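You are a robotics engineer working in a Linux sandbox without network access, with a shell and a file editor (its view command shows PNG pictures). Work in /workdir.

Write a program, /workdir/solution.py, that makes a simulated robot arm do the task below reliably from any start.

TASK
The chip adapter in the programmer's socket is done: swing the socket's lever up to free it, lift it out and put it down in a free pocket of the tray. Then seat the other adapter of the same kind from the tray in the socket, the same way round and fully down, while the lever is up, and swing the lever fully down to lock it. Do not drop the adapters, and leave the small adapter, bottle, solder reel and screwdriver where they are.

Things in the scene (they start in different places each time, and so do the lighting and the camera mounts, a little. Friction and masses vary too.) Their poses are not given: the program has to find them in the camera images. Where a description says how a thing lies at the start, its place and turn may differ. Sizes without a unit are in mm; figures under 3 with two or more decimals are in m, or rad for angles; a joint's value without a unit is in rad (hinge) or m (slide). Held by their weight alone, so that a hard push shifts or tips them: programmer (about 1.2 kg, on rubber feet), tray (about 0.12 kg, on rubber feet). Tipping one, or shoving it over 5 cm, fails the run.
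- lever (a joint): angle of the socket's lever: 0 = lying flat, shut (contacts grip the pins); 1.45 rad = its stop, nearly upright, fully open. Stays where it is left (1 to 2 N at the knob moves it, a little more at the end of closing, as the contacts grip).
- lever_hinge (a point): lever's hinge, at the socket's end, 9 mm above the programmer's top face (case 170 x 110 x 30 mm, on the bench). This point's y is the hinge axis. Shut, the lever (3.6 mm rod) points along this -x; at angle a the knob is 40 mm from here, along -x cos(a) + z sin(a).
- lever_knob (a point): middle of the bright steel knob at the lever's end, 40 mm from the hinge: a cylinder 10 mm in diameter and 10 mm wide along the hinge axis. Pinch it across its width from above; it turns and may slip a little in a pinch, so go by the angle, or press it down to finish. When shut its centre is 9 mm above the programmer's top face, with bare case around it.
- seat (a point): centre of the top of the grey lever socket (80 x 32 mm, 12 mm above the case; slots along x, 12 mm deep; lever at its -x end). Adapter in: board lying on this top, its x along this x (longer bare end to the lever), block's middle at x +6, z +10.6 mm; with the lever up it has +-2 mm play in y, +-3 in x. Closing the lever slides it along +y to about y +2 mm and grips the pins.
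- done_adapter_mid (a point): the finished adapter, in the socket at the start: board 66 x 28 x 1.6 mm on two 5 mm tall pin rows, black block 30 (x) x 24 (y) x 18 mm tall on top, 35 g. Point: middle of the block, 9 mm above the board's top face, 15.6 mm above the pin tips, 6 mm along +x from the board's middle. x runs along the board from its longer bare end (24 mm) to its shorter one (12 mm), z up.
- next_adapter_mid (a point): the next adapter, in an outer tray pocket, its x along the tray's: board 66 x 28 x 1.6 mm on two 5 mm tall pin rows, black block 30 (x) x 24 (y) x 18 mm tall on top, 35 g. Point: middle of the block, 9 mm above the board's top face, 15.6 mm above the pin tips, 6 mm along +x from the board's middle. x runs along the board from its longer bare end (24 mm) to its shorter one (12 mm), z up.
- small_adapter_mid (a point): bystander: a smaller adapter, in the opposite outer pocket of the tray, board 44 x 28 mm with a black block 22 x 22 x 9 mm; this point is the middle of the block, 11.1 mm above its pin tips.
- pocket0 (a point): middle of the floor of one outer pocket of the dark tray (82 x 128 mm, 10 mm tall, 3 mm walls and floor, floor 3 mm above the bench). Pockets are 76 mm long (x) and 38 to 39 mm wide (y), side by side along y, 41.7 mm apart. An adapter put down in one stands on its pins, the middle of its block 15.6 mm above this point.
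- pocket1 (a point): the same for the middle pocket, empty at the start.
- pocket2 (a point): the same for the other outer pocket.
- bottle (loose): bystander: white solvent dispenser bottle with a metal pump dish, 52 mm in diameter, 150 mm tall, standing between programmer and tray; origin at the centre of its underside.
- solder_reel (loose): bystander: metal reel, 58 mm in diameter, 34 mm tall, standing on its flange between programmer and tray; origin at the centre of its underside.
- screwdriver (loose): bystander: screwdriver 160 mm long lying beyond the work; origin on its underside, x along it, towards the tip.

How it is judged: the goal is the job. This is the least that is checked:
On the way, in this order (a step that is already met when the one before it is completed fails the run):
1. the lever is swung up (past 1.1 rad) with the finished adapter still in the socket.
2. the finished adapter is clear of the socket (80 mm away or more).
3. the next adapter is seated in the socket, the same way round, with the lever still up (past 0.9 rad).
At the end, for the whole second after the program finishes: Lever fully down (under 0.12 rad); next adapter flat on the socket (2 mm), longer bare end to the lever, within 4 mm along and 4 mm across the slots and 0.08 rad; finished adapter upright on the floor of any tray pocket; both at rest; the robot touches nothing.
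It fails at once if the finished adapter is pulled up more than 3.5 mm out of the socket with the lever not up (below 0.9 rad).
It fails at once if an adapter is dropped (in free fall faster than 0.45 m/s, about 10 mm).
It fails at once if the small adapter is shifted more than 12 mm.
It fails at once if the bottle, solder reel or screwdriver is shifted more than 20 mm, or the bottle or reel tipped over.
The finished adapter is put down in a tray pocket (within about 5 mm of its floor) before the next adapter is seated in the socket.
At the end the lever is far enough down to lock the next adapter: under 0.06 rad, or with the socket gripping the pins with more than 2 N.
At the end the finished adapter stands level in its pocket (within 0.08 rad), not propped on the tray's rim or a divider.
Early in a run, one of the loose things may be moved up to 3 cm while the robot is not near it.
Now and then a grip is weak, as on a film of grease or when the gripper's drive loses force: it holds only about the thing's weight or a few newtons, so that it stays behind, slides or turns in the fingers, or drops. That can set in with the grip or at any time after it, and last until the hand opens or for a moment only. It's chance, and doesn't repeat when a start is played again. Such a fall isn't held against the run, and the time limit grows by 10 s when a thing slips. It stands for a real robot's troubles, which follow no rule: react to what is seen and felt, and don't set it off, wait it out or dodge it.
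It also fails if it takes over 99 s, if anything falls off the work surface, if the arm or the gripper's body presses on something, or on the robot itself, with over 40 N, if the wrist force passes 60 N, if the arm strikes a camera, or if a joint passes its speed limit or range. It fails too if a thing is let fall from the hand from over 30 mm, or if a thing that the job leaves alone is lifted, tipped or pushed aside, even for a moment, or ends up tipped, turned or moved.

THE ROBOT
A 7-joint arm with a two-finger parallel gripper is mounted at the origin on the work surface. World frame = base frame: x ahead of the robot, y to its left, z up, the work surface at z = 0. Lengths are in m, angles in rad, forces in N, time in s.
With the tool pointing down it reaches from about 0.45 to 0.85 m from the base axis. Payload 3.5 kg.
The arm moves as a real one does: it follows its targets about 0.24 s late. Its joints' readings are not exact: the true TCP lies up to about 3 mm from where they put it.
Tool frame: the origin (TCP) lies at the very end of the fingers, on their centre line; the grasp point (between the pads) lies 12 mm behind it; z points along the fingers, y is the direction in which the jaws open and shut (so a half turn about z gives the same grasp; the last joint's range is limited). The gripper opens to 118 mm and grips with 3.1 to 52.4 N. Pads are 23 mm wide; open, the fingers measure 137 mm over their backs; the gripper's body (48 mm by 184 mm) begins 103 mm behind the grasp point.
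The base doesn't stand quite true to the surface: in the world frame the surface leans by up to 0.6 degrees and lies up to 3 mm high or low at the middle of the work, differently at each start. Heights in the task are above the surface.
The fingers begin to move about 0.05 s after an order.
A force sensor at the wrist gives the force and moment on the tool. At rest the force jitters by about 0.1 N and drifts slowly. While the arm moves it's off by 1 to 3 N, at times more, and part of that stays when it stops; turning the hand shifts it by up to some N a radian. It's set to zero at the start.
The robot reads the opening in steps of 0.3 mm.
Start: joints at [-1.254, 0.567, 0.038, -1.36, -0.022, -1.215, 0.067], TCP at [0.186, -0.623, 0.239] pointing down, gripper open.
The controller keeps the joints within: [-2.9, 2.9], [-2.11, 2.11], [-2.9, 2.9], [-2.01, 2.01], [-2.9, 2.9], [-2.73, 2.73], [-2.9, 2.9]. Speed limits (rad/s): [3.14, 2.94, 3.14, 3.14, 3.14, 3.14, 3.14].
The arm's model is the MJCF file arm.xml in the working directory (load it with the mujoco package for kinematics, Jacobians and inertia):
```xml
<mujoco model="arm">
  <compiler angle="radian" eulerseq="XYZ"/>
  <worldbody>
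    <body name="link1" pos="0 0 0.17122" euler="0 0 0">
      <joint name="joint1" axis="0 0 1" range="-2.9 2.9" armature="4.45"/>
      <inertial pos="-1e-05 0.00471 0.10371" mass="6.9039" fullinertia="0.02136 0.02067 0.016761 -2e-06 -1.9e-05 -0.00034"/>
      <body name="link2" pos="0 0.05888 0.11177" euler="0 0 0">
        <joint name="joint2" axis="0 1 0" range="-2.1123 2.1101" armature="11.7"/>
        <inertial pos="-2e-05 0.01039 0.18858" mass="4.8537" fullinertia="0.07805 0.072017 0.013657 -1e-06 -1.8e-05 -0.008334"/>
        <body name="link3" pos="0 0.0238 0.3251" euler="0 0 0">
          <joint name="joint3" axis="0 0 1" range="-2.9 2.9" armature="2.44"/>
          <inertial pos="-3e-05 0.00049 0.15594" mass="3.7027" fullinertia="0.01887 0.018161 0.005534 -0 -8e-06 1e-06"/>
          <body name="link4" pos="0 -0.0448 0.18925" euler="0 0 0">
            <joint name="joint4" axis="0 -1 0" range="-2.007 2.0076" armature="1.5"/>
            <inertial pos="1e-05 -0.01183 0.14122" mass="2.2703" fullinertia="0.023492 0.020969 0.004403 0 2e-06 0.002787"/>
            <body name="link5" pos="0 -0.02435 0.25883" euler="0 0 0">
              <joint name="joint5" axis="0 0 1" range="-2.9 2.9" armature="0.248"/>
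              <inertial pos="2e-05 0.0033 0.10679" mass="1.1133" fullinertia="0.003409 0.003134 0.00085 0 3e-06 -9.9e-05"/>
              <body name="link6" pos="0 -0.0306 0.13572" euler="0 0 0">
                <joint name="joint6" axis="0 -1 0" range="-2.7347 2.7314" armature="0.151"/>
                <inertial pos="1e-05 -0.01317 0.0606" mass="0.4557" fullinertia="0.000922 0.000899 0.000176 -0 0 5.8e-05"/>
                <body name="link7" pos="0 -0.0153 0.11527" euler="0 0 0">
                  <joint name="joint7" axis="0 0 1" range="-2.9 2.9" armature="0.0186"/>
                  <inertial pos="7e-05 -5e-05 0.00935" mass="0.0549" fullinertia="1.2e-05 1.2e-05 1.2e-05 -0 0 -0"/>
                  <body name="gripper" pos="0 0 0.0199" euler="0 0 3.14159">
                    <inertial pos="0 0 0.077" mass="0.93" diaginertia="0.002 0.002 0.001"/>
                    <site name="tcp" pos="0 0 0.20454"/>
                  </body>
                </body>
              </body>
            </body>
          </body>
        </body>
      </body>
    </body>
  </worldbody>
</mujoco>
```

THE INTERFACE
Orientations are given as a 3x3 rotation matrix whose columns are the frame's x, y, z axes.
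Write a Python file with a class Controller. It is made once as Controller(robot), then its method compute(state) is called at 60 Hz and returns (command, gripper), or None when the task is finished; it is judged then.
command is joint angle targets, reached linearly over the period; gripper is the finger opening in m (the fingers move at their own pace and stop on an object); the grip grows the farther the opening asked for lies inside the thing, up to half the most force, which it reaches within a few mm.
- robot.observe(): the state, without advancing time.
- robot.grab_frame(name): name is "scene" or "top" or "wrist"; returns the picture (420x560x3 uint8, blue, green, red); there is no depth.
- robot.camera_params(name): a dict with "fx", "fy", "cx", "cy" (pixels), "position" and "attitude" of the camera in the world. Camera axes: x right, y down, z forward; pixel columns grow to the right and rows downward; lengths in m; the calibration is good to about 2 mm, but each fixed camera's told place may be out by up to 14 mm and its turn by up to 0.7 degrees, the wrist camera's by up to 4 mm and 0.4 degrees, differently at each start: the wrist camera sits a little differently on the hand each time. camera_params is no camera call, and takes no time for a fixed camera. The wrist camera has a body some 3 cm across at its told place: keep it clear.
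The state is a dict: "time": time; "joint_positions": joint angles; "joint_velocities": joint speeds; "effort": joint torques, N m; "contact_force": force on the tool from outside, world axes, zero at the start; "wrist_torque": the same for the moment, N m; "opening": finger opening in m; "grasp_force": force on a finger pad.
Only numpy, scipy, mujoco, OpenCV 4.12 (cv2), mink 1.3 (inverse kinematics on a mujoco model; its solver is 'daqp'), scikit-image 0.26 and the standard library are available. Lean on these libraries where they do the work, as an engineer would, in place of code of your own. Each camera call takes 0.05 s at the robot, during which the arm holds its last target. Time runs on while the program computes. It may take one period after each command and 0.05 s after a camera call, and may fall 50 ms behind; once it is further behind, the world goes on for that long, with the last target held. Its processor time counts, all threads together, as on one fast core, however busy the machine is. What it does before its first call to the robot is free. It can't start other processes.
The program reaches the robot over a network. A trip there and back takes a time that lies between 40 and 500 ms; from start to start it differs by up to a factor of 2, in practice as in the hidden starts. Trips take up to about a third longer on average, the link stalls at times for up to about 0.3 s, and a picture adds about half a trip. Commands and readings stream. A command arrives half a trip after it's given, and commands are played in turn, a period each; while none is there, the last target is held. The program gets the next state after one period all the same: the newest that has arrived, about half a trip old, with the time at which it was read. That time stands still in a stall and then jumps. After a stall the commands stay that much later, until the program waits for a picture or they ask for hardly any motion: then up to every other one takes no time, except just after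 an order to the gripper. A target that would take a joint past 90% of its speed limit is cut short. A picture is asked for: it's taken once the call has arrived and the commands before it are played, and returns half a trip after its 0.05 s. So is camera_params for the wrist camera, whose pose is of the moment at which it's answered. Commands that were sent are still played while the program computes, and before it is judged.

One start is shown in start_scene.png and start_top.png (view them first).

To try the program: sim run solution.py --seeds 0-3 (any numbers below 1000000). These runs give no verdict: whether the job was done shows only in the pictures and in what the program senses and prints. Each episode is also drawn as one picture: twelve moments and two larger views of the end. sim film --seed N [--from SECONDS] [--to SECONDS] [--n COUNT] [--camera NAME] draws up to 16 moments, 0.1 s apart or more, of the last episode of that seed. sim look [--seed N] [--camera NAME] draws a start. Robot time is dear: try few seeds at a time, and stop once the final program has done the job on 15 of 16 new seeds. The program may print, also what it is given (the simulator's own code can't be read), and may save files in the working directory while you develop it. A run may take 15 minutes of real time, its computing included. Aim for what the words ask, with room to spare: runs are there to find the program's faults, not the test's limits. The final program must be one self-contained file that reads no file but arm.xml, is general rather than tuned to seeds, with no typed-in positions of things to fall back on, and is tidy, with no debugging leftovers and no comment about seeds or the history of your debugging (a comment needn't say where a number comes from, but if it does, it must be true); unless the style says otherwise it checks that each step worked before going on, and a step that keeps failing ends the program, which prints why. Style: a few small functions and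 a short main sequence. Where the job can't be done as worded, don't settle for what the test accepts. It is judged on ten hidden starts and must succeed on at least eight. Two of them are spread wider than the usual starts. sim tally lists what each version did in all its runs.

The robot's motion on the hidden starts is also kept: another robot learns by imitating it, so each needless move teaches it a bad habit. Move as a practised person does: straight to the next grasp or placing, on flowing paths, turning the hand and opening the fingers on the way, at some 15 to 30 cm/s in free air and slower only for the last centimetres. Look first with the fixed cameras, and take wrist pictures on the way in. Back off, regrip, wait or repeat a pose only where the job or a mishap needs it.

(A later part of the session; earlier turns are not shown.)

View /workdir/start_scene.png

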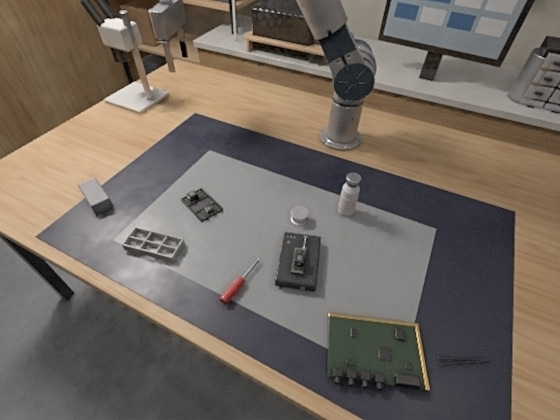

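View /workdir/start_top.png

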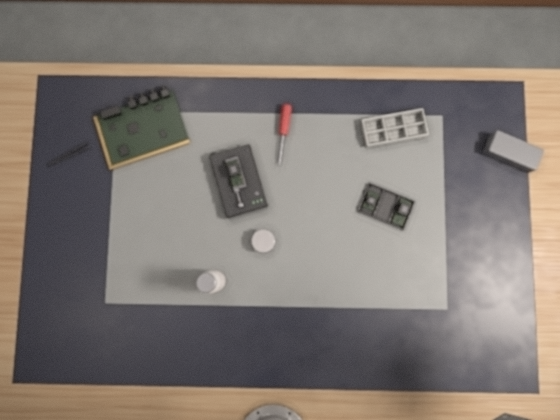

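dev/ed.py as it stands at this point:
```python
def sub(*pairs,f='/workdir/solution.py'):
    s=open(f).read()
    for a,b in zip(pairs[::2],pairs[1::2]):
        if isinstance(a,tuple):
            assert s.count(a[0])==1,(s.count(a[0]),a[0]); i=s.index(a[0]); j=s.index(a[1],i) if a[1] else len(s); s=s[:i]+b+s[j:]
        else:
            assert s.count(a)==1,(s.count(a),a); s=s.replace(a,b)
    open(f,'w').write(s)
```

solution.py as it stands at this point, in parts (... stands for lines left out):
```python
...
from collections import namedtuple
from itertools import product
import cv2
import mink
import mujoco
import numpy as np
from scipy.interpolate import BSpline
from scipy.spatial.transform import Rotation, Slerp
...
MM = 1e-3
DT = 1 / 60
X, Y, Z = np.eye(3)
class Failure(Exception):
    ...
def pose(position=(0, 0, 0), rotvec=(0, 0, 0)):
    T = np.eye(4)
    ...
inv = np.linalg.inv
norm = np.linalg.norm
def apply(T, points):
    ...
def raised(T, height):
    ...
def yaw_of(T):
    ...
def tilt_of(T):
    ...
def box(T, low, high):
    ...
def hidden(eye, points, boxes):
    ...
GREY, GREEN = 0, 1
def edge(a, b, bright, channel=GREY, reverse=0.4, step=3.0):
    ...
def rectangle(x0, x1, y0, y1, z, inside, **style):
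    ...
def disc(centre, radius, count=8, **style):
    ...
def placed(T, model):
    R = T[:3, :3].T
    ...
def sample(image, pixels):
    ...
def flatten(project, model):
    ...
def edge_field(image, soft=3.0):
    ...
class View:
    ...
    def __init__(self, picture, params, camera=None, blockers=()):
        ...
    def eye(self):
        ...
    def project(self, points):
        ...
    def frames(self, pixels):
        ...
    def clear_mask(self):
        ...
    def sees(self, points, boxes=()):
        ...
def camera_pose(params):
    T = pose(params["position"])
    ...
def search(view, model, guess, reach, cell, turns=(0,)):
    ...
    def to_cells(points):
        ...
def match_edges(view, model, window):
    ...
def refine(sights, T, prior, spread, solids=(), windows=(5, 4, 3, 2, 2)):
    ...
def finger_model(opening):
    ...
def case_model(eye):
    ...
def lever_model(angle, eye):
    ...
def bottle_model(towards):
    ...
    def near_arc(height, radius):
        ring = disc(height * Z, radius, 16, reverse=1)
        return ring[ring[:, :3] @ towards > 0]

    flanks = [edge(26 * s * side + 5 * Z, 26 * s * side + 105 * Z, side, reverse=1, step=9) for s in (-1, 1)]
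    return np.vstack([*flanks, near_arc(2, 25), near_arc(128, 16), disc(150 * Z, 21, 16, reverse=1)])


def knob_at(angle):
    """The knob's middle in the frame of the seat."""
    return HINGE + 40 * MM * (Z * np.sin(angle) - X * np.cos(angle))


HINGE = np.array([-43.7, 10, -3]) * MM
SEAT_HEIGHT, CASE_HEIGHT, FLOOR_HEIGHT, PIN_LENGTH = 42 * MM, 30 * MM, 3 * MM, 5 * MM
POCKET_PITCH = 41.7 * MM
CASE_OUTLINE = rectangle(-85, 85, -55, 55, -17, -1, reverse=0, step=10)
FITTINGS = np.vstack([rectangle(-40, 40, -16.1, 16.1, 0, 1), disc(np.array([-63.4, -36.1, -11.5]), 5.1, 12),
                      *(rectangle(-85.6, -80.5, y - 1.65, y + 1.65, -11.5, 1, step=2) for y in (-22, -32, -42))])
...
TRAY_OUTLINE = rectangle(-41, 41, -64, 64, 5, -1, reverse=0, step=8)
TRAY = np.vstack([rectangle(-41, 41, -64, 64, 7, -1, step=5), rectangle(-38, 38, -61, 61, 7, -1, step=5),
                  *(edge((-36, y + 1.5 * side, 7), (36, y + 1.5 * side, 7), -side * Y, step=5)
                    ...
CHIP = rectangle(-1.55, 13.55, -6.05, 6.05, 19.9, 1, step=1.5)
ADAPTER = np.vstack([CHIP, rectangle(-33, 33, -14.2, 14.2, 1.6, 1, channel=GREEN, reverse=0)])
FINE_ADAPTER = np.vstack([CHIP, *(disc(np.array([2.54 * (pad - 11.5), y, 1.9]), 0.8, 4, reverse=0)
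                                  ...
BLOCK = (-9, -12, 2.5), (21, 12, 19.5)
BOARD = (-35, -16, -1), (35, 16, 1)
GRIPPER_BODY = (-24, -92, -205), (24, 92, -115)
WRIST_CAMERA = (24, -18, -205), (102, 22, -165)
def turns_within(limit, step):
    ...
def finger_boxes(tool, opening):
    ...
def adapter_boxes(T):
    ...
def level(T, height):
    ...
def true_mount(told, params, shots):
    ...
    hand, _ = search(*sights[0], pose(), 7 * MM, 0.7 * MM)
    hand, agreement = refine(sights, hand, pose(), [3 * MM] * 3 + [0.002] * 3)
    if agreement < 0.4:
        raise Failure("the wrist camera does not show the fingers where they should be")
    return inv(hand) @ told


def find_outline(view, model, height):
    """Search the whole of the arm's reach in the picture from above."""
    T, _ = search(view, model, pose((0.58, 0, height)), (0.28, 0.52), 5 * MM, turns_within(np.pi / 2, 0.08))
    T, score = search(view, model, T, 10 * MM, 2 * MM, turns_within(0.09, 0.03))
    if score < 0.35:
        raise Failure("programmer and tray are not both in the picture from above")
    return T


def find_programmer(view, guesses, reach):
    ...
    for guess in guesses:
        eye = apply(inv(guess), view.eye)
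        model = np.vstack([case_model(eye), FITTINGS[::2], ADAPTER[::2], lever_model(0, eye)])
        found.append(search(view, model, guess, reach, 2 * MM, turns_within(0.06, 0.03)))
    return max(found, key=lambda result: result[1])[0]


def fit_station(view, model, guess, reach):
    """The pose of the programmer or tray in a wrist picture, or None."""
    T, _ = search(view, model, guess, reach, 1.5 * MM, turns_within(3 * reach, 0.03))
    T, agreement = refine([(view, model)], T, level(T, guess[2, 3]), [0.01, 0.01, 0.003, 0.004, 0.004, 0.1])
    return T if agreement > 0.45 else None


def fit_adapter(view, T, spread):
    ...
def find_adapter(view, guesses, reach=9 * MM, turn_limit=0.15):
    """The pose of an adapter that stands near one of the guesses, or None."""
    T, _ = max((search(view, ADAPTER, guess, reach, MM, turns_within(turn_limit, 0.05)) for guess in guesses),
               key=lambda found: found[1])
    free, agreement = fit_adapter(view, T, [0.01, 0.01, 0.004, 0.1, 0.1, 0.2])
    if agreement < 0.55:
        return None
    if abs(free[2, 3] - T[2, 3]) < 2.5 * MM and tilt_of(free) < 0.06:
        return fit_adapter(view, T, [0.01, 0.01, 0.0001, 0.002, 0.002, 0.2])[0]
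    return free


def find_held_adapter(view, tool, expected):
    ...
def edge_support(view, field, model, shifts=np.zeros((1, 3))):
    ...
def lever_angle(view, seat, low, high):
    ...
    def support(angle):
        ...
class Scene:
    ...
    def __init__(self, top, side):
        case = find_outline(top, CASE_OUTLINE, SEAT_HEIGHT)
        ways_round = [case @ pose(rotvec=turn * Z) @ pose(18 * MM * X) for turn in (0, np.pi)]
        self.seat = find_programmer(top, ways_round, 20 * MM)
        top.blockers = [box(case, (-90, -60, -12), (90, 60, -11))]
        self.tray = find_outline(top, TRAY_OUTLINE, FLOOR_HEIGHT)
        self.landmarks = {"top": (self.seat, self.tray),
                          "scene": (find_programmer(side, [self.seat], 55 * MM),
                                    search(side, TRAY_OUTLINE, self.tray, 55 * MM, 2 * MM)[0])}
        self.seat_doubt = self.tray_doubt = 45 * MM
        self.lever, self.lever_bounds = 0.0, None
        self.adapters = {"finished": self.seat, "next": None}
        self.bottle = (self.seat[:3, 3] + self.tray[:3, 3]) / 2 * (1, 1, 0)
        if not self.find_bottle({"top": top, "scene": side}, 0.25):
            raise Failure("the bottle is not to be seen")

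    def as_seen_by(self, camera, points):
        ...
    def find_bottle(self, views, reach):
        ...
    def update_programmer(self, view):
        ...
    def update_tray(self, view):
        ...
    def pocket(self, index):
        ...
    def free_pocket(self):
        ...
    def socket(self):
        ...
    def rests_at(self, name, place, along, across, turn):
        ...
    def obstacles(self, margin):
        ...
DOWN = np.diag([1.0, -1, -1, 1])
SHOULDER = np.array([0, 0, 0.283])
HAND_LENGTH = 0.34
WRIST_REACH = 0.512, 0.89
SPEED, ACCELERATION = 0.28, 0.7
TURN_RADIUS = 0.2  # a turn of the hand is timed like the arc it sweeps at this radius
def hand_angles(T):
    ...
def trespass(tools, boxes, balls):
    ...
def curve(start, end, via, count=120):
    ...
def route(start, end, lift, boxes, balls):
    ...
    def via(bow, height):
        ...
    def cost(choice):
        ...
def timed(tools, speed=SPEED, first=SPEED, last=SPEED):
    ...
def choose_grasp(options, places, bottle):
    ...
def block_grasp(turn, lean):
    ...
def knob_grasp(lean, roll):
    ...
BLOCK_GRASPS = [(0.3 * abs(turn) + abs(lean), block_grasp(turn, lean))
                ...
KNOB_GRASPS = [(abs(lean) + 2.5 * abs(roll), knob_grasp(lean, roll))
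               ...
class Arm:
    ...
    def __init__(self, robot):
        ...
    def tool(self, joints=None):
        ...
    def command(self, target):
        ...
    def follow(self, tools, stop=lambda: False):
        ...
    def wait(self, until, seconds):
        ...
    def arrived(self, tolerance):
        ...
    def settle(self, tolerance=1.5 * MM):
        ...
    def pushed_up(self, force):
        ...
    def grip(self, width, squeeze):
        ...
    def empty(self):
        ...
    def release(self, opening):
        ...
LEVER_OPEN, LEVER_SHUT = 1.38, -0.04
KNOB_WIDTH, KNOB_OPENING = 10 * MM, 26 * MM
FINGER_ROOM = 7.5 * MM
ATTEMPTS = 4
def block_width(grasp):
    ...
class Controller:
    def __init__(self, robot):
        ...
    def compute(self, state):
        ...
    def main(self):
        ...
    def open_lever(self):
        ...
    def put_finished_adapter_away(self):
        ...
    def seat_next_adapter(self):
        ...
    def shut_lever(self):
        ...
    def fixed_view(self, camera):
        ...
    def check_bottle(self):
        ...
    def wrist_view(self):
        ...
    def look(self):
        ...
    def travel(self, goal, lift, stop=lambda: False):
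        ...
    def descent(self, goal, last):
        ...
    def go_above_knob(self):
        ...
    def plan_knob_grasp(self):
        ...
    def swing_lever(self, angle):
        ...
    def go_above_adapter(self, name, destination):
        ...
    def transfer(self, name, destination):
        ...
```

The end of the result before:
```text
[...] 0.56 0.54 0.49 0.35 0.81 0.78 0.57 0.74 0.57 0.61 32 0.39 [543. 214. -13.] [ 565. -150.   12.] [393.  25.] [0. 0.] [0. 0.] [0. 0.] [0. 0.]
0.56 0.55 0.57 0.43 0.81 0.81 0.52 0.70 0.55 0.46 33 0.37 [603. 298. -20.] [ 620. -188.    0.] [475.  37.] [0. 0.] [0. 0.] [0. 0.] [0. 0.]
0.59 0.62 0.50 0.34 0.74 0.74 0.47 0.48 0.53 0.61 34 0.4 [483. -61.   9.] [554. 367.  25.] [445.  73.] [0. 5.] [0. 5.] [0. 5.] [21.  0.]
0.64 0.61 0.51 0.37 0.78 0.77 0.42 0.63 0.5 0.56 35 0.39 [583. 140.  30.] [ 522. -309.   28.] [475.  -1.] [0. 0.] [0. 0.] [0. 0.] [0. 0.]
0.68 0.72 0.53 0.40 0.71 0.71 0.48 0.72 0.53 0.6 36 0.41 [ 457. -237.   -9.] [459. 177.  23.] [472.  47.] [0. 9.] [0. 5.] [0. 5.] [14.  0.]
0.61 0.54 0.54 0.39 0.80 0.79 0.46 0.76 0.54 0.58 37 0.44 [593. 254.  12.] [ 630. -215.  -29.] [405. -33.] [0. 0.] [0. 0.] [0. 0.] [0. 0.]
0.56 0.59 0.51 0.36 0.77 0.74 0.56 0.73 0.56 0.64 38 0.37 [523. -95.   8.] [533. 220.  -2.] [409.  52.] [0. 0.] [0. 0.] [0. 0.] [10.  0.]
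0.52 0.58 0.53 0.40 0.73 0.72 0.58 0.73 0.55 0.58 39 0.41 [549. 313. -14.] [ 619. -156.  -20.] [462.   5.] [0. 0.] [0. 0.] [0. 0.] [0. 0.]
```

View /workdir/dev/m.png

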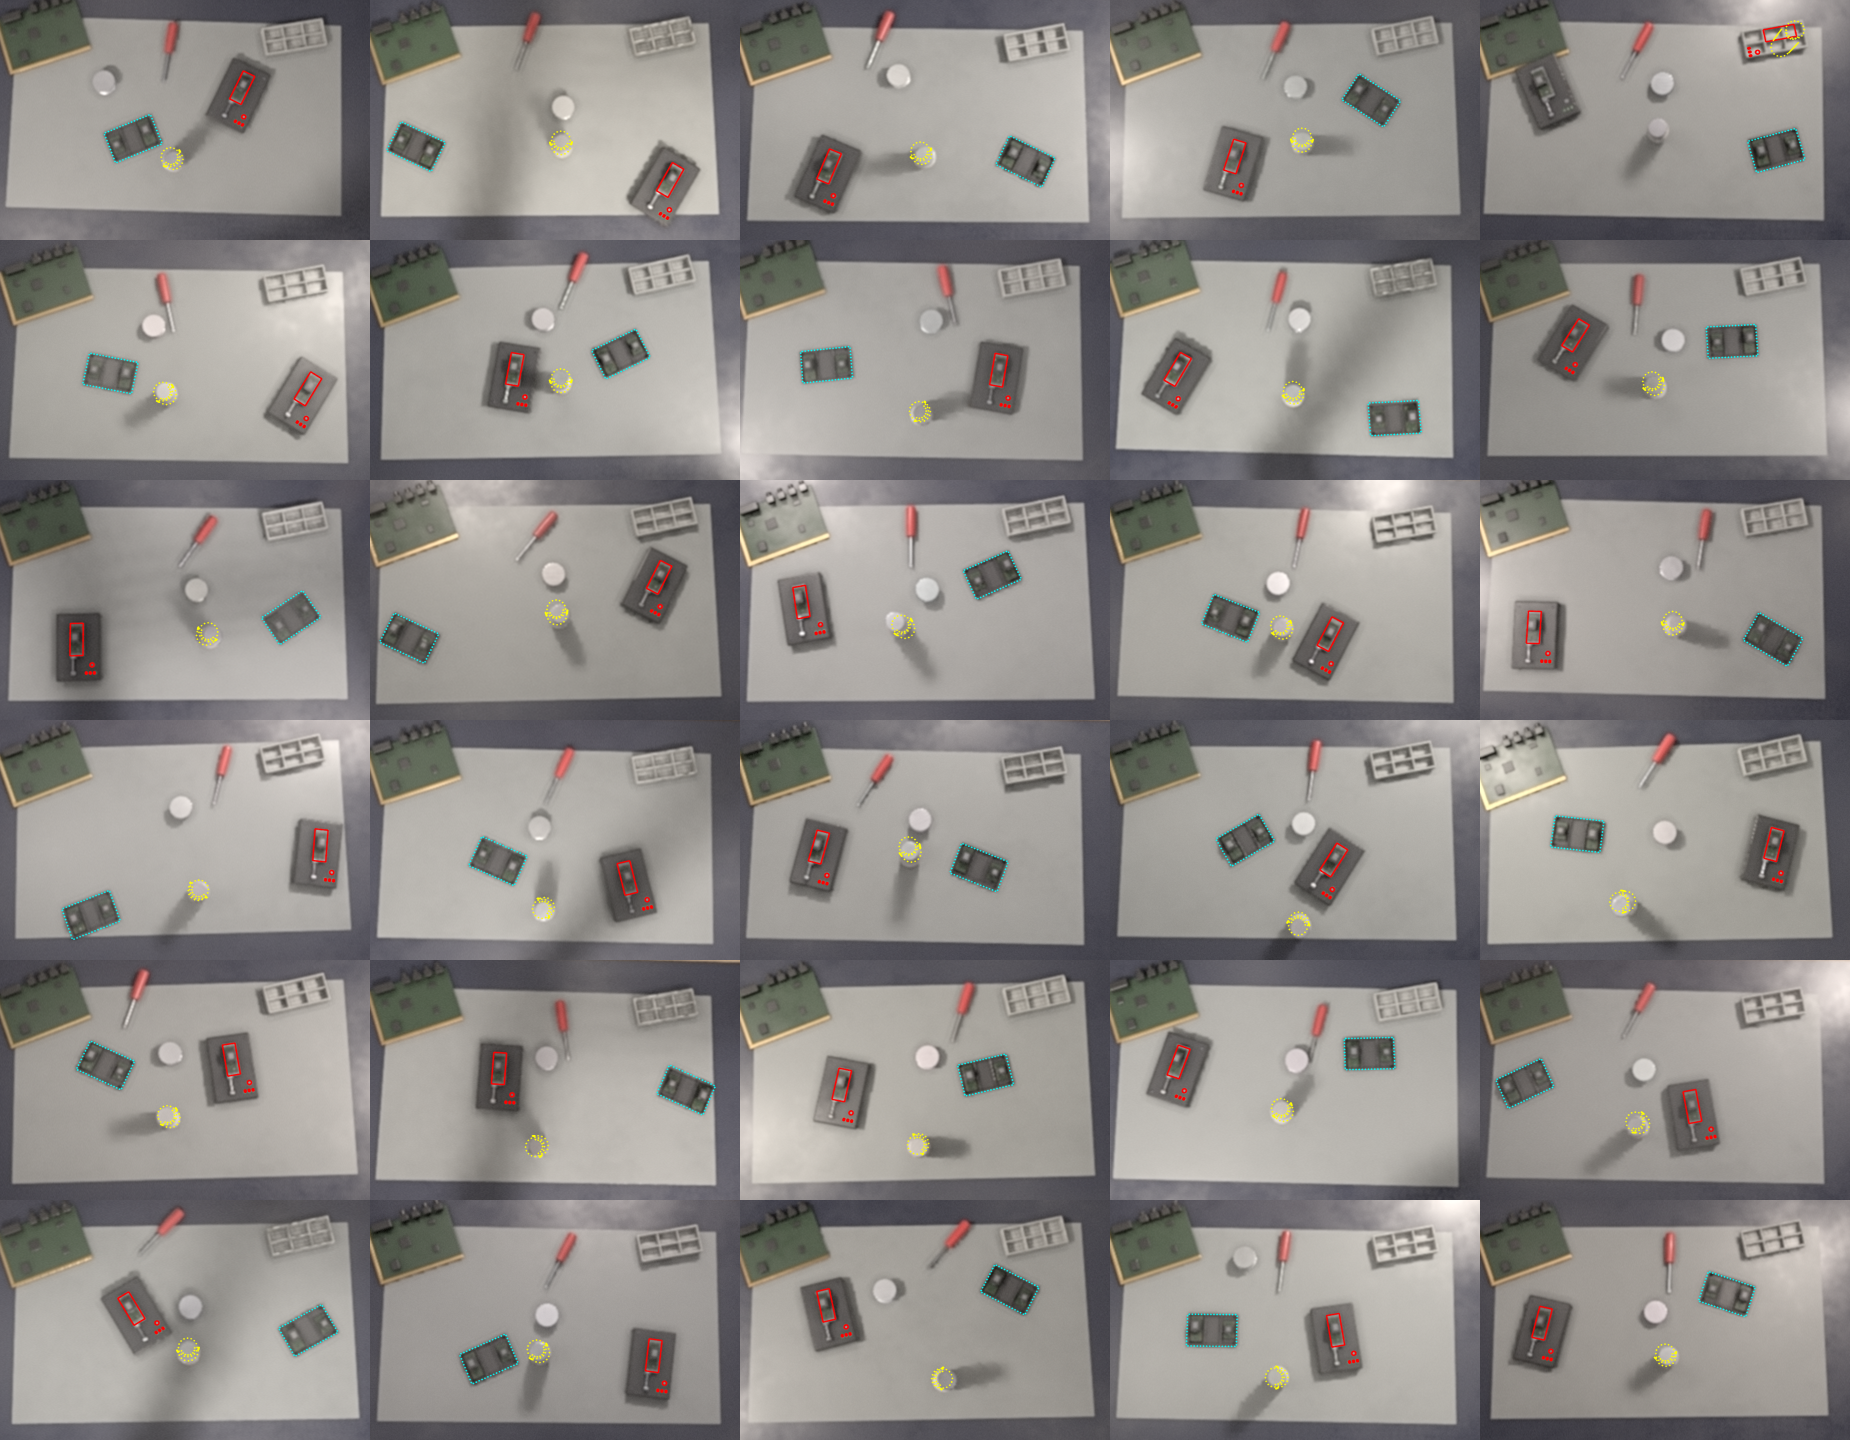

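```bash
cd /workdir/dev; python - <<'E'
from ed import sub
sub(('def find_outline','def fit_station'),'''def best_of(results):
    return max(results, key=lambda result: result[1])


def find_near(view, model_from, guesses, reach):
    """The best pose and score, in a fixed camera's picture, of a model that depends on the eye."""
    return best_of(search(view, model_from(apply(inv(guess), view.eye)), guess, reach, 2 * MM, turns_within(0.12, 0.03))
                   for guess in guesses)


def find_station(view, outline, model_from, origin):
    """Search the arm's reach from above for a dark outline that has the model's details in it.

    origin is the model's, from the outline's middle on the bench. The find is masked in the view.
    """
    known, results = view.blockers, []
    size = abs(outline[:, :2]).max(0) / MM + 5
    for _ in range(5):
        middle, _ = search(view, outline, pose((0.58, 0, origin[2])), (0.28, 0.52), 5 * MM, turns_within(1.6, 0.08))
        ways_round = [middle @ pose(rotvec=turn * Z) @ pose(origin[0] * X) for turn in (0, np.pi)]
        footprint = box(middle, (*-size, -1), (*size, 0))
        results.append((*find_near(view, model_from, ways_round, 24 * MM), footprint))
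        view.blockers = [*view.blockers, footprint]
        if results[-1][1] > 0.48:
            break
    T, score, footprint = best_of(results)
    if score < 0.35:
        raise Failure("programmer and tray are not both in the picture from above")
    view.blockers = [*known, footprint]
    return T


''',
('        case = find_outline','        self.seat_doubt = self'),'''        self.seat = find_station(top, CASE_OUTLINE, loaded_programmer, (18 * MM, 0, SEAT_HEIGHT))
        self.tray = find_station(top, TRAY_OUTLINE, loaded_tray, (0, 0, FLOOR_HEIGHT))
        if self.tray[:3, 0] @ self.seat[:3, 0] < 0:
            self.tray = self.tray @ pose(rotvec=np.pi * Z)
        self.landmarks = {"top": (self.seat, self.tray),
                          "scene": (find_near(side, loaded_programmer, [self.seat], 55 * MM)[0],
                                    find_near(side, loaded_tray, [self.tray], 55 * MM)[0])}
''',
'def knob_at','''def loaded_programmer(eye):
    """The programmer as at the start: adapter in, lever shut."""
    return np.vstack([case_model(eye), FITTINGS[::2], ADAPTER[::2], lever_model(0, eye)])


def loaded_tray(_eye):
    """The tray as at the start: a green board in each outer pocket."""
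    boards = [rectangle(-27, 27, y - 14, y + 14, 7, 1, channel=GREEN, reverse=0, step=9) for y in (-41.7, 41.7)]
    return np.vstack([TRAY_OUTLINE, *boards])


def knob_at''',
('    T, _ = max((search(view, ADAPTER','    free, agreement'),'    T, _ = best_of(search(view, ADAPTER, guess, reach, MM, turns_within(turn_limit, 0.05)) for guess in guesses)\n')
E
OMP_NUM_THREADS=1 python t2.py | cut -c1-140
cat > tail.py <<'E'

import pickle, time as _time
np.set_printoptions(suppress=True,linewidth=200)
def _show(T): return None if T is None else np.r_[T[:3,3]*1e3,np.degrees(Rotation.from_matrix(T[:3,:3]).as_euler('xyz'))].round(1).tolist()
_Q=[]; _refine=refine
def refine(*a,**k):
    r=_refine(*a,**k); _Q.append(round(float(r[1]),2)); return r
_C=Controller
class Controller(_C):
    def __init__(s,robot):
        s.D=[];s.L=[]; s.tag='%d'%abs(robot.camera_params('top')['position'][0]*1e6); print('tag',s.tag)
        super().__init__(robot); print('rough',_show(s.scene.seat),_show(s.scene.tray),(s.scene.bottle*1e3).round())
    def fixed_view(s,c):
        im=s.robot.grab_frame(c);p=s.robot.camera_params(c); s.D.append(dict(n=c,im=im,c=p,t=s.robot.observe()['time'])); return View(im,p)
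    def wrist_view(s):
        r=s.robot; got=[]
        class W:
            observe=staticmethod(r.observe)
            def grab_frame(_,n): got.append(r.grab_frame(n)); return got[-1]
        s.robot=W(); sc=pickle.dumps(s.scene.__dict__); fs=s.first_shot
        try: v,T=super().wrist_view()
        finally: s.robot=r
        s.D.append(dict(n='wrist',im=got[0],c=s.wrist,T=T,M=s.mount,st=s.arm.state,t=s.arm.state['time'],held=s.held,scene=sc,first=fs)); return v,T
    def look(s,*a,**k):
        t=_time.process_time(); _Q.clear()
        try: return super().look(*a,**k)
        finally:
            c=s.scene; near=norm((s.arm.target-c.seat)[:2,3])<norm((s.arm.target-c.tray)[:2,3]); B=c.seat if near else c.pocket(0)
            s.D[-1].update(after=pickle.dumps(c.__dict__),held2=s.held)
            print('%.1f'%s.arm.state['time'],'seat' if near else 'tray',_show(B),'lev %.2f'%c.lever,*([('held',_show(s.grasp@s.held))] if s.held is not None else [(n[0],_show(inv(B)@T)) for n,T in c.adapters.items() if T is not None and norm((T-B)[:2,3])<.15]),_Q,'cpu %.2f'%(_time.process_time()-t),(c.bottle[:2]*1e3).round())
    def compute(s,st):
        try: r=super().compute(st)
        except Exception:
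            import traceback; print(traceback.format_exc()); r=None
        s.L.append((st,s.arm.target,s.arm.opening))
        if r is None or len(s.L)%400==0: pickle.dump((s.D,s.L),open(f'/workdir/dev/runs/{s.tag}.pkl','wb'))
        return r
E
mkdir -p runs; cat > go.sh <<'E'
cd /workdir; cat solution.py dev/tail.py $2 > dev/logged.py; sim run dev/logged.py --seeds $1 | tee -a dev/all.log
E
bash go.sh 0-1
```

```text
0.69 0.59 0.40 0.82 0.57 0.57 0.46 0.52 0.51 0.52 10 0.5 [ 630. -140.  -28.] [510. 140.  21.] [455.  38.] [0. 0.] [0. 0.] [0. 0.] [0. 0.]
0.52 0.56 0.37 0.83 0.61 0.61 0.41 0.32 0.44 0.68 11 0.41 [ 398. -275.  -32.] [494. 363. -26.] [492.  -9.] [0. 5.] [0. 5.] [0. 5.] [21.  0.]
0.57 0.55 0.38 0.78 0.58 0.58 0.38 0.48 0.54 0.46 12 0.4 [440. 244. -25.] [ 444. -247.  -28.] [466.  16.] [0. 0.] [0. 0.] [0. 0.] [14.  0.]
0.61 0.52 0.36 0.75 0.56 0.56 0.54 0.58 0.59 0.51 13 0.45 [464. 158. -17.] [ 602. -192.  -35.] [484. -17.] [0. 5.] [0. 5.] [0. 5.] [17.  0.]
0.57 0.38 0.36 0.49 0.44 0.36 0.41 0.19 0.18 0.40 0.22 0.23 0.38 0.23 0.23 0.74 0.57 0.57 0.50 0.49 0.47 0.53 14 0.66 [652. 312.  21.] [ 471
0.59 0.53 0.41 0.78 0.54 0.54 0.52 0.60 0.53 0.57 15 0.41 [ 473. -297.  -34.] [525. 198. -12.] [467.  55.] [ 0. 14.] [0. 0.] [0. 0.] [7. 0.]
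0.69 0.58 0.43 0.82 0.61 0.61 0.55 0.51 0.53 0.54 16 0.4 [530. 107.  -9.] [ 569. -163.   25.] [497.  -7.] [0. 0.] [0. 0.] [0. 0.] [10.  0.]
0.58 0.56 0.37 0.72 0.57 0.57 0.50 0.53 0.49 0.6 17 0.42 [ 522. -178.  -12.] [548. 260.   5.] [423.  20.] [0. 0.] [0. 0.] [0. 0.] [7. 0.]
0.66 0.61 0.45 0.83 0.60 0.60 0.45 0.44 0.54 0.55 18 0.47 [533. 299. -30.] [ 402. -243.    2.] [464.  10.] [0. 5.] [0. 9.] [ 0. 14.] [0. 0.]
0.56 0.51 0.37 0.83 0.58 0.58 0.55 0.57 0.52 0.51 19 0.44 [618. 231. -32.] [ 600. -170.   -0.] [490.  34.] [0. 0.] [0. 0.] [0. 0.] [0. 0.]
0.73 0.58 0.41 0.76 0.53 0.53 0.50 0.41 0.47 0.63 20 0.42 [458. 276.   0.] [ 503. -266.   34.] [463. -47.] [0. 0.] [0. 0.] [0. 0.] [10.  0.]
0.62 0.50 0.37 0.72 0.51 0.51 0.47 0.50 0.47 0.53 21 0.49 [ 603. -257.  -29.] [465. 380. -26.] [517.   2.] [0. 0.] [0. 0.] [0. 0.] [0. 0.]
0.48 0.49 0.38 0.75 0.57 0.57 0.27 0.49 0.49 0.54 22 0.42 [554. 316.   9.] [ 617. -169.   23.] [488.  63.] [0. 0.] [0. 0.] [0. 0.] [0. 0.]
0.72 0.55 0.42 0.78 0.57 0.57 0.47 0.37 0.52 0.56 23 0.42 [464. -80. -29.] [511. 170. -23.] [481.  38.] [-90. -14.] [0. 5.] [0. 5.] [24.  8.
0.61 0.53 0.37 0.78 0.57 0.57 0.55 0.53 0.52 0.54 24 0.46 [490. 332.  -3.] [ 450. -265.  -30.] [487. -12.] [0. 0.] [0. 0.] [0. 0.] [0. 0.]
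0.62 0.51 0.40 0.72 0.52 0.52 0.43 0.32 0.47 0.56 25 0.41 [ 530. -331.   -7.] [369. 247.  22.] [425. -25.] [ 0. 14.] [ 0. 14.] [0. 9.] [0. 0
0.70 0.55 0.39 0.81 0.58 0.58 0.49 0.43 0.49 0.64 26 0.43 [ 453. -171.   12.] [504. 153. -25.] [384.  37.] [0. 5.] [0. 5.] [0. 5.] [21.  0.]
0.68 0.57 0.44 0.76 0.56 0.56 0.46 0.33 0.47 0.53 27 0.52 [539. 272. -14.] [ 482. -131.  -23.] [521.  46.] [0. 5.] [0. 5.] [0. 0.] [0. 0.]
0.70 0.55 0.43 0.76 0.58 0.58 0.49 0.49 0.54 0.63 28 0.4 [498. -91. -34.] [559. 132.  29.] [346.  -0.] [0. 0.] [0. 0.] [0. 0.] [14.  0.]
0.63 0.47 0.37 0.50 0.33 0.34 0.42 0.31 0.31 0.40 0.28 0.25 0.40 0.15 0.14 0.77 0.55 0.55 0.46 0.60 0.49 0.63 29 0.73 [ 535. -264.  -15.] [5
0.63 0.58 0.41 0.75 0.56 0.56 0.56 0.58 0.59 0.61 30 0.42 [ 600. -112.    6.] [598. 211. -26.] [459.  46.] [0. 0.] [0. 0.] [0. 0.] [0. 0.]
0.79 0.59 0.44 0.78 0.56 0.56 0.49 0.44 0.45 0.65 31 0.4 [583. 146.  -5.] [ 521. -328.  -25.] [391.  52.] [0. 0.] [0. 0.] [0. 0.] [0. 0.]
0.56 0.48 0.34 0.81 0.59 0.59 0.57 0.54 0.57 0.61 32 0.47 [544. 214. -13.] [ 565. -150.   12.] [394.  25.] [0. 0.] [0. 0.] [0. 0.] [0. 0.]
0.56 0.57 0.43 0.81 0.61 0.61 0.52 0.51 0.55 0.46 33 0.41 [603. 298. -20.] [ 620. -188.    2.] [478.  41.] [0. 0.] [0. 0.] [0. 0.] [0. 0.]
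0.59 0.47 0.34 0.51 0.37 0.34 0.41 0.25 0.27 0.41 0.15 0.15 0.35 0.23 0.23 0.74 0.53 0.53 0.48 0.35 0.54 0.6 34 0.72 [481. -61.   7.] [555. 
0.64 0.52 0.38 0.78 0.58 0.58 0.41 0.48 0.5 0.56 35 0.41 [582. 140.  30.] [ 522. -309.   28.] [472.  -0.] [0. 0.] [0. 0.] [0. 0.] [0. 0.]
0.68 0.53 0.40 0.71 0.54 0.54 0.48 0.57 0.53 0.59 36 0.44 [ 457. -237.   -9.] [459. 177.  23.] [472.  47.] [0. 9.] [0. 5.] [0. 5.] [14.  0.]
0.61 0.53 0.38 0.80 0.58 0.58 0.46 0.53 0.54 0.57 37 0.48 [593. 254.  12.] [ 630. -215.  -29.] [405. -33.] [0. 0.] [0. 0.] [0. 0.] [0. 0.]
0.56 0.51 0.36 0.77 0.56 0.56 0.55 0.54 0.57 0.62 38 0.4 [523. -94.   8.] [533. 218.  -2.] [412.  52.] [0. 0.] [0. 0.] [0. 0.] [10.  0.]
0.52 0.53 0.40 0.73 0.53 0.53 0.58 0.55 0.56 0.57 39 0.39 [549. 313. -14.] [ 619. -157.  -20.] [458.   5.] [0. 0.] [0. 0.] [0. 0.] [0. 0.]
seed 0: ran (28.1 s, 0.67 s of it while the program computed)
  peaks (forces smoothed over 0.04 s; joint_speed as a share of its limit): {'wrist_N': 32.88, 'joint_speed': 0.22}
  printed:
    tag 425217
    rough [671.9, -140.6, 42.0, 0.0, 0.0, -33.8] [600.5, 203.1, 3.0, 0.0, 0.0, 13.8] [454. -14.   0.]
    4.6 seat [661.5, -139.8, 42.0, 0.1, 0.2, -33.3] lev 0.00 ('f', [-0.1, 2.0, -0.0, 0.0, 0.0, 0.0]) [0.88, 0.91, 0.89, 1.0, 0.9, 1.0] cpu 0.10 [454. -14.]
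    9.8 seat [659.4, -137.8, 40.3, 0.2, 0.0, -33.4] lev 1.30 ('f', [1.9, 2.0, 1.7, -0.1, 0.2, -0.1]) [0.78, 0.82, 0.98, 0.82, 0.98] cpu 0.06 [444. -14.]
    13.7 tray [592.2, 202.6, 10.2, 0.1, 0.1, 15.8] lev 1.30 ('held', [-0.2, 0.2, -0.7, 0.3, -0.1, 0.1]) [0.98, 0.99, 0.75, 0.96, 1.0, 0.97, 0.97] cpu 0.09 [444. -14.]
    16.8 tray [587.6, 201.1, 9.4, 0.0, 0.1, 15.9] lev 1.30 ('f', [4.9, -0.3, 0.8, 0.1, 0.0, -0.1]) ('n', [2.3, 41.7, 0.8, 0.1, 0.0, -0.2]) [0.88, 0.99, 0.99, 0.99, 1.0, 0.89, 0.96, 0.83, 0.98] cpu 0.06 [447. -11.]
    21.0 seat [659.6, -137.8, 40.9, 0.1, -0.0, -33.5] lev 1.30 ('held', [-0.9, 0.1, -1.5, 0.2, -0.0, 0.2]) [1.0, 1.0, 0.89] cpu 0.04 [447. -11.]
    24.1 seat [661.3, -138.6, 42.0, 0.1, 0.3, -33.6] lev 1.30 ('n', [-1.1, -0.7, -1.2, 0.0, -0.3, -0.2]) [0.96, 0.89, 1.0, 0.89, 1.0] cpu 0.04 [447. -11.]
    26.7 seat [661.7, -138.4, 42.1, 0.1, 0.2, -33.7] lev 0.00 ('n', [-1.1, -0.7, -1.2, 0.0, -0.2, -0.3]) [0.97, 0.88, 1.0, 0.88, 1.0] cpu 0.06 [447. -11.]
    The adapters are swapped and the lever is locked.
seed 1: ran (41.18 s, 1.0 s of it while the program computed)
  peaks (forces smoothed over 0.04 s; joint_speed as a share of its limit): {'wrist_N': 15.91, 'joint_speed': 0.29}
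  printed:
    tag 407651
    rough [518.1, 138.0, 42.0, 0.0, 0.0, 30.4] [614.8, -152.0, 3.0, 0.0, 0.0, -4.6] [461. -32.   0.]
    5.8 seat [526.4, 119.5, 41.1, -0.1, 0.2, 30.9] lev 0.00 ('f', [-0.0, 1.9, 0.0, 0.0, 0.0, -0.4]) [0.83, 0.99, 0.97, 0.91, 0.97, 0.93] cpu 0.09 [461. -32.]
    11.1 seat [524.9, 118.3, 39.5, 0.1, -0.0, 30.6] lev 1.37 ('f', [2.0, 1.9, 1.6, -0.1, 0.3, -0.1]) [0.85, 0.8, 0.99, 0.8, 0.96] cpu 0.07 [468. -49.]
    15.2 tray [629.6, -171.5, 5.9, -0.1, 0.1, -6.2] lev 1.37 ('held', [-1.3, 0.1, -1.8, 0.1, 0.2, 0.1]) [0.96, 1.0, 0.79, 0.85, 1.0, 0.85, 1.0] cpu 0.08 [468. -49.]
    18.5 tray [625.2, -171.0, 5.9, 0.1, 0.2, -6.3] lev 1.37 ('f', [5.8, 1.3, -0.0, -0.2, -0.1, -0.1]) ('n', [-0.2, -41.6, 0.1, -0.2, -0.0, 0.0]) [0.87, 0.9, 1.0, 0.93, 0.96, 0.82, 1.0, 0.81, 1.0] cpu 0.06 [472. -53.]
    22.7 seat [524.6, 119.0, 39.9, 0.0, -0.0, 30.6] lev 1.37 ('held', [0.0, 0.1, -4.5, 0.1, -1.8, 0.1]) [0.94, 0.99, 0.85] cpu 0.03 [472. -53.]
    25.6 seat [526.2, 120.4, 40.8, 0.0, 0.3, 30.6] lev 1.37 ('n', [-1.6, 0.3, -0.9, 0.0, -0.3, -0.2]) [0.99, 0.84, 0.98, 0.84, 0.98] cpu 0.05 [472. -53.]
    28.6 seat [525.9, 120.2, 40.7, 0.1, 0.2, 30.6] lev 0.84 ('n', [-1.5, 0.4, -0.7, -0.0, -0.2, -0.2]) [0.98, 0.87, 0.97, 0.87, 0.96] cpu 0.08 [472. -53.]
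    The step 'shut lever' did not work.
    31.9 seat [526.0, 120.3, 40.9, 0.1, 0.3, 30.6] lev 0.35 ('n', [-1.6, 0.4, -0.9, 0.0, -0.2, -0.1]) [0.99, 0.89, 0.93, 0.89, 0.97] cpu 0.07 [472. -53.]
    The step 'shut lever' did not work.
    36.5 seat [525.9, 120.4, 40.9, 0.1, 0.3, 30.6] lev 0.34 ('n', [-1.6, 1.4, -1.0, 0.0, -0.2, -0.2]) [0.99, 0.89, 0.93, 0.89, 0.95] cpu 0.07 [472. -53.]
    The step 'shut lever' did not work.
    39.7 seat [525.9, 120.4, 40.9, 0.0, 0.3, 30.6] lev 0.34 ('n', [-1.6, 1.4, -0.9, 0.1, -0.2, -0.3]) [0.98, 0.88, 0.92, 0.88, 0.91] cpu 0.08 [472. -53.]
    The step 'shut lever' did not work.
    Stopped: 'shut lever' failed 4 times.
seed 0 drawn, picture: /workdir/pics/film_6_0.png
seed 1 drawn, picture: /workdir/pics/film_6_1.png
2 run
```

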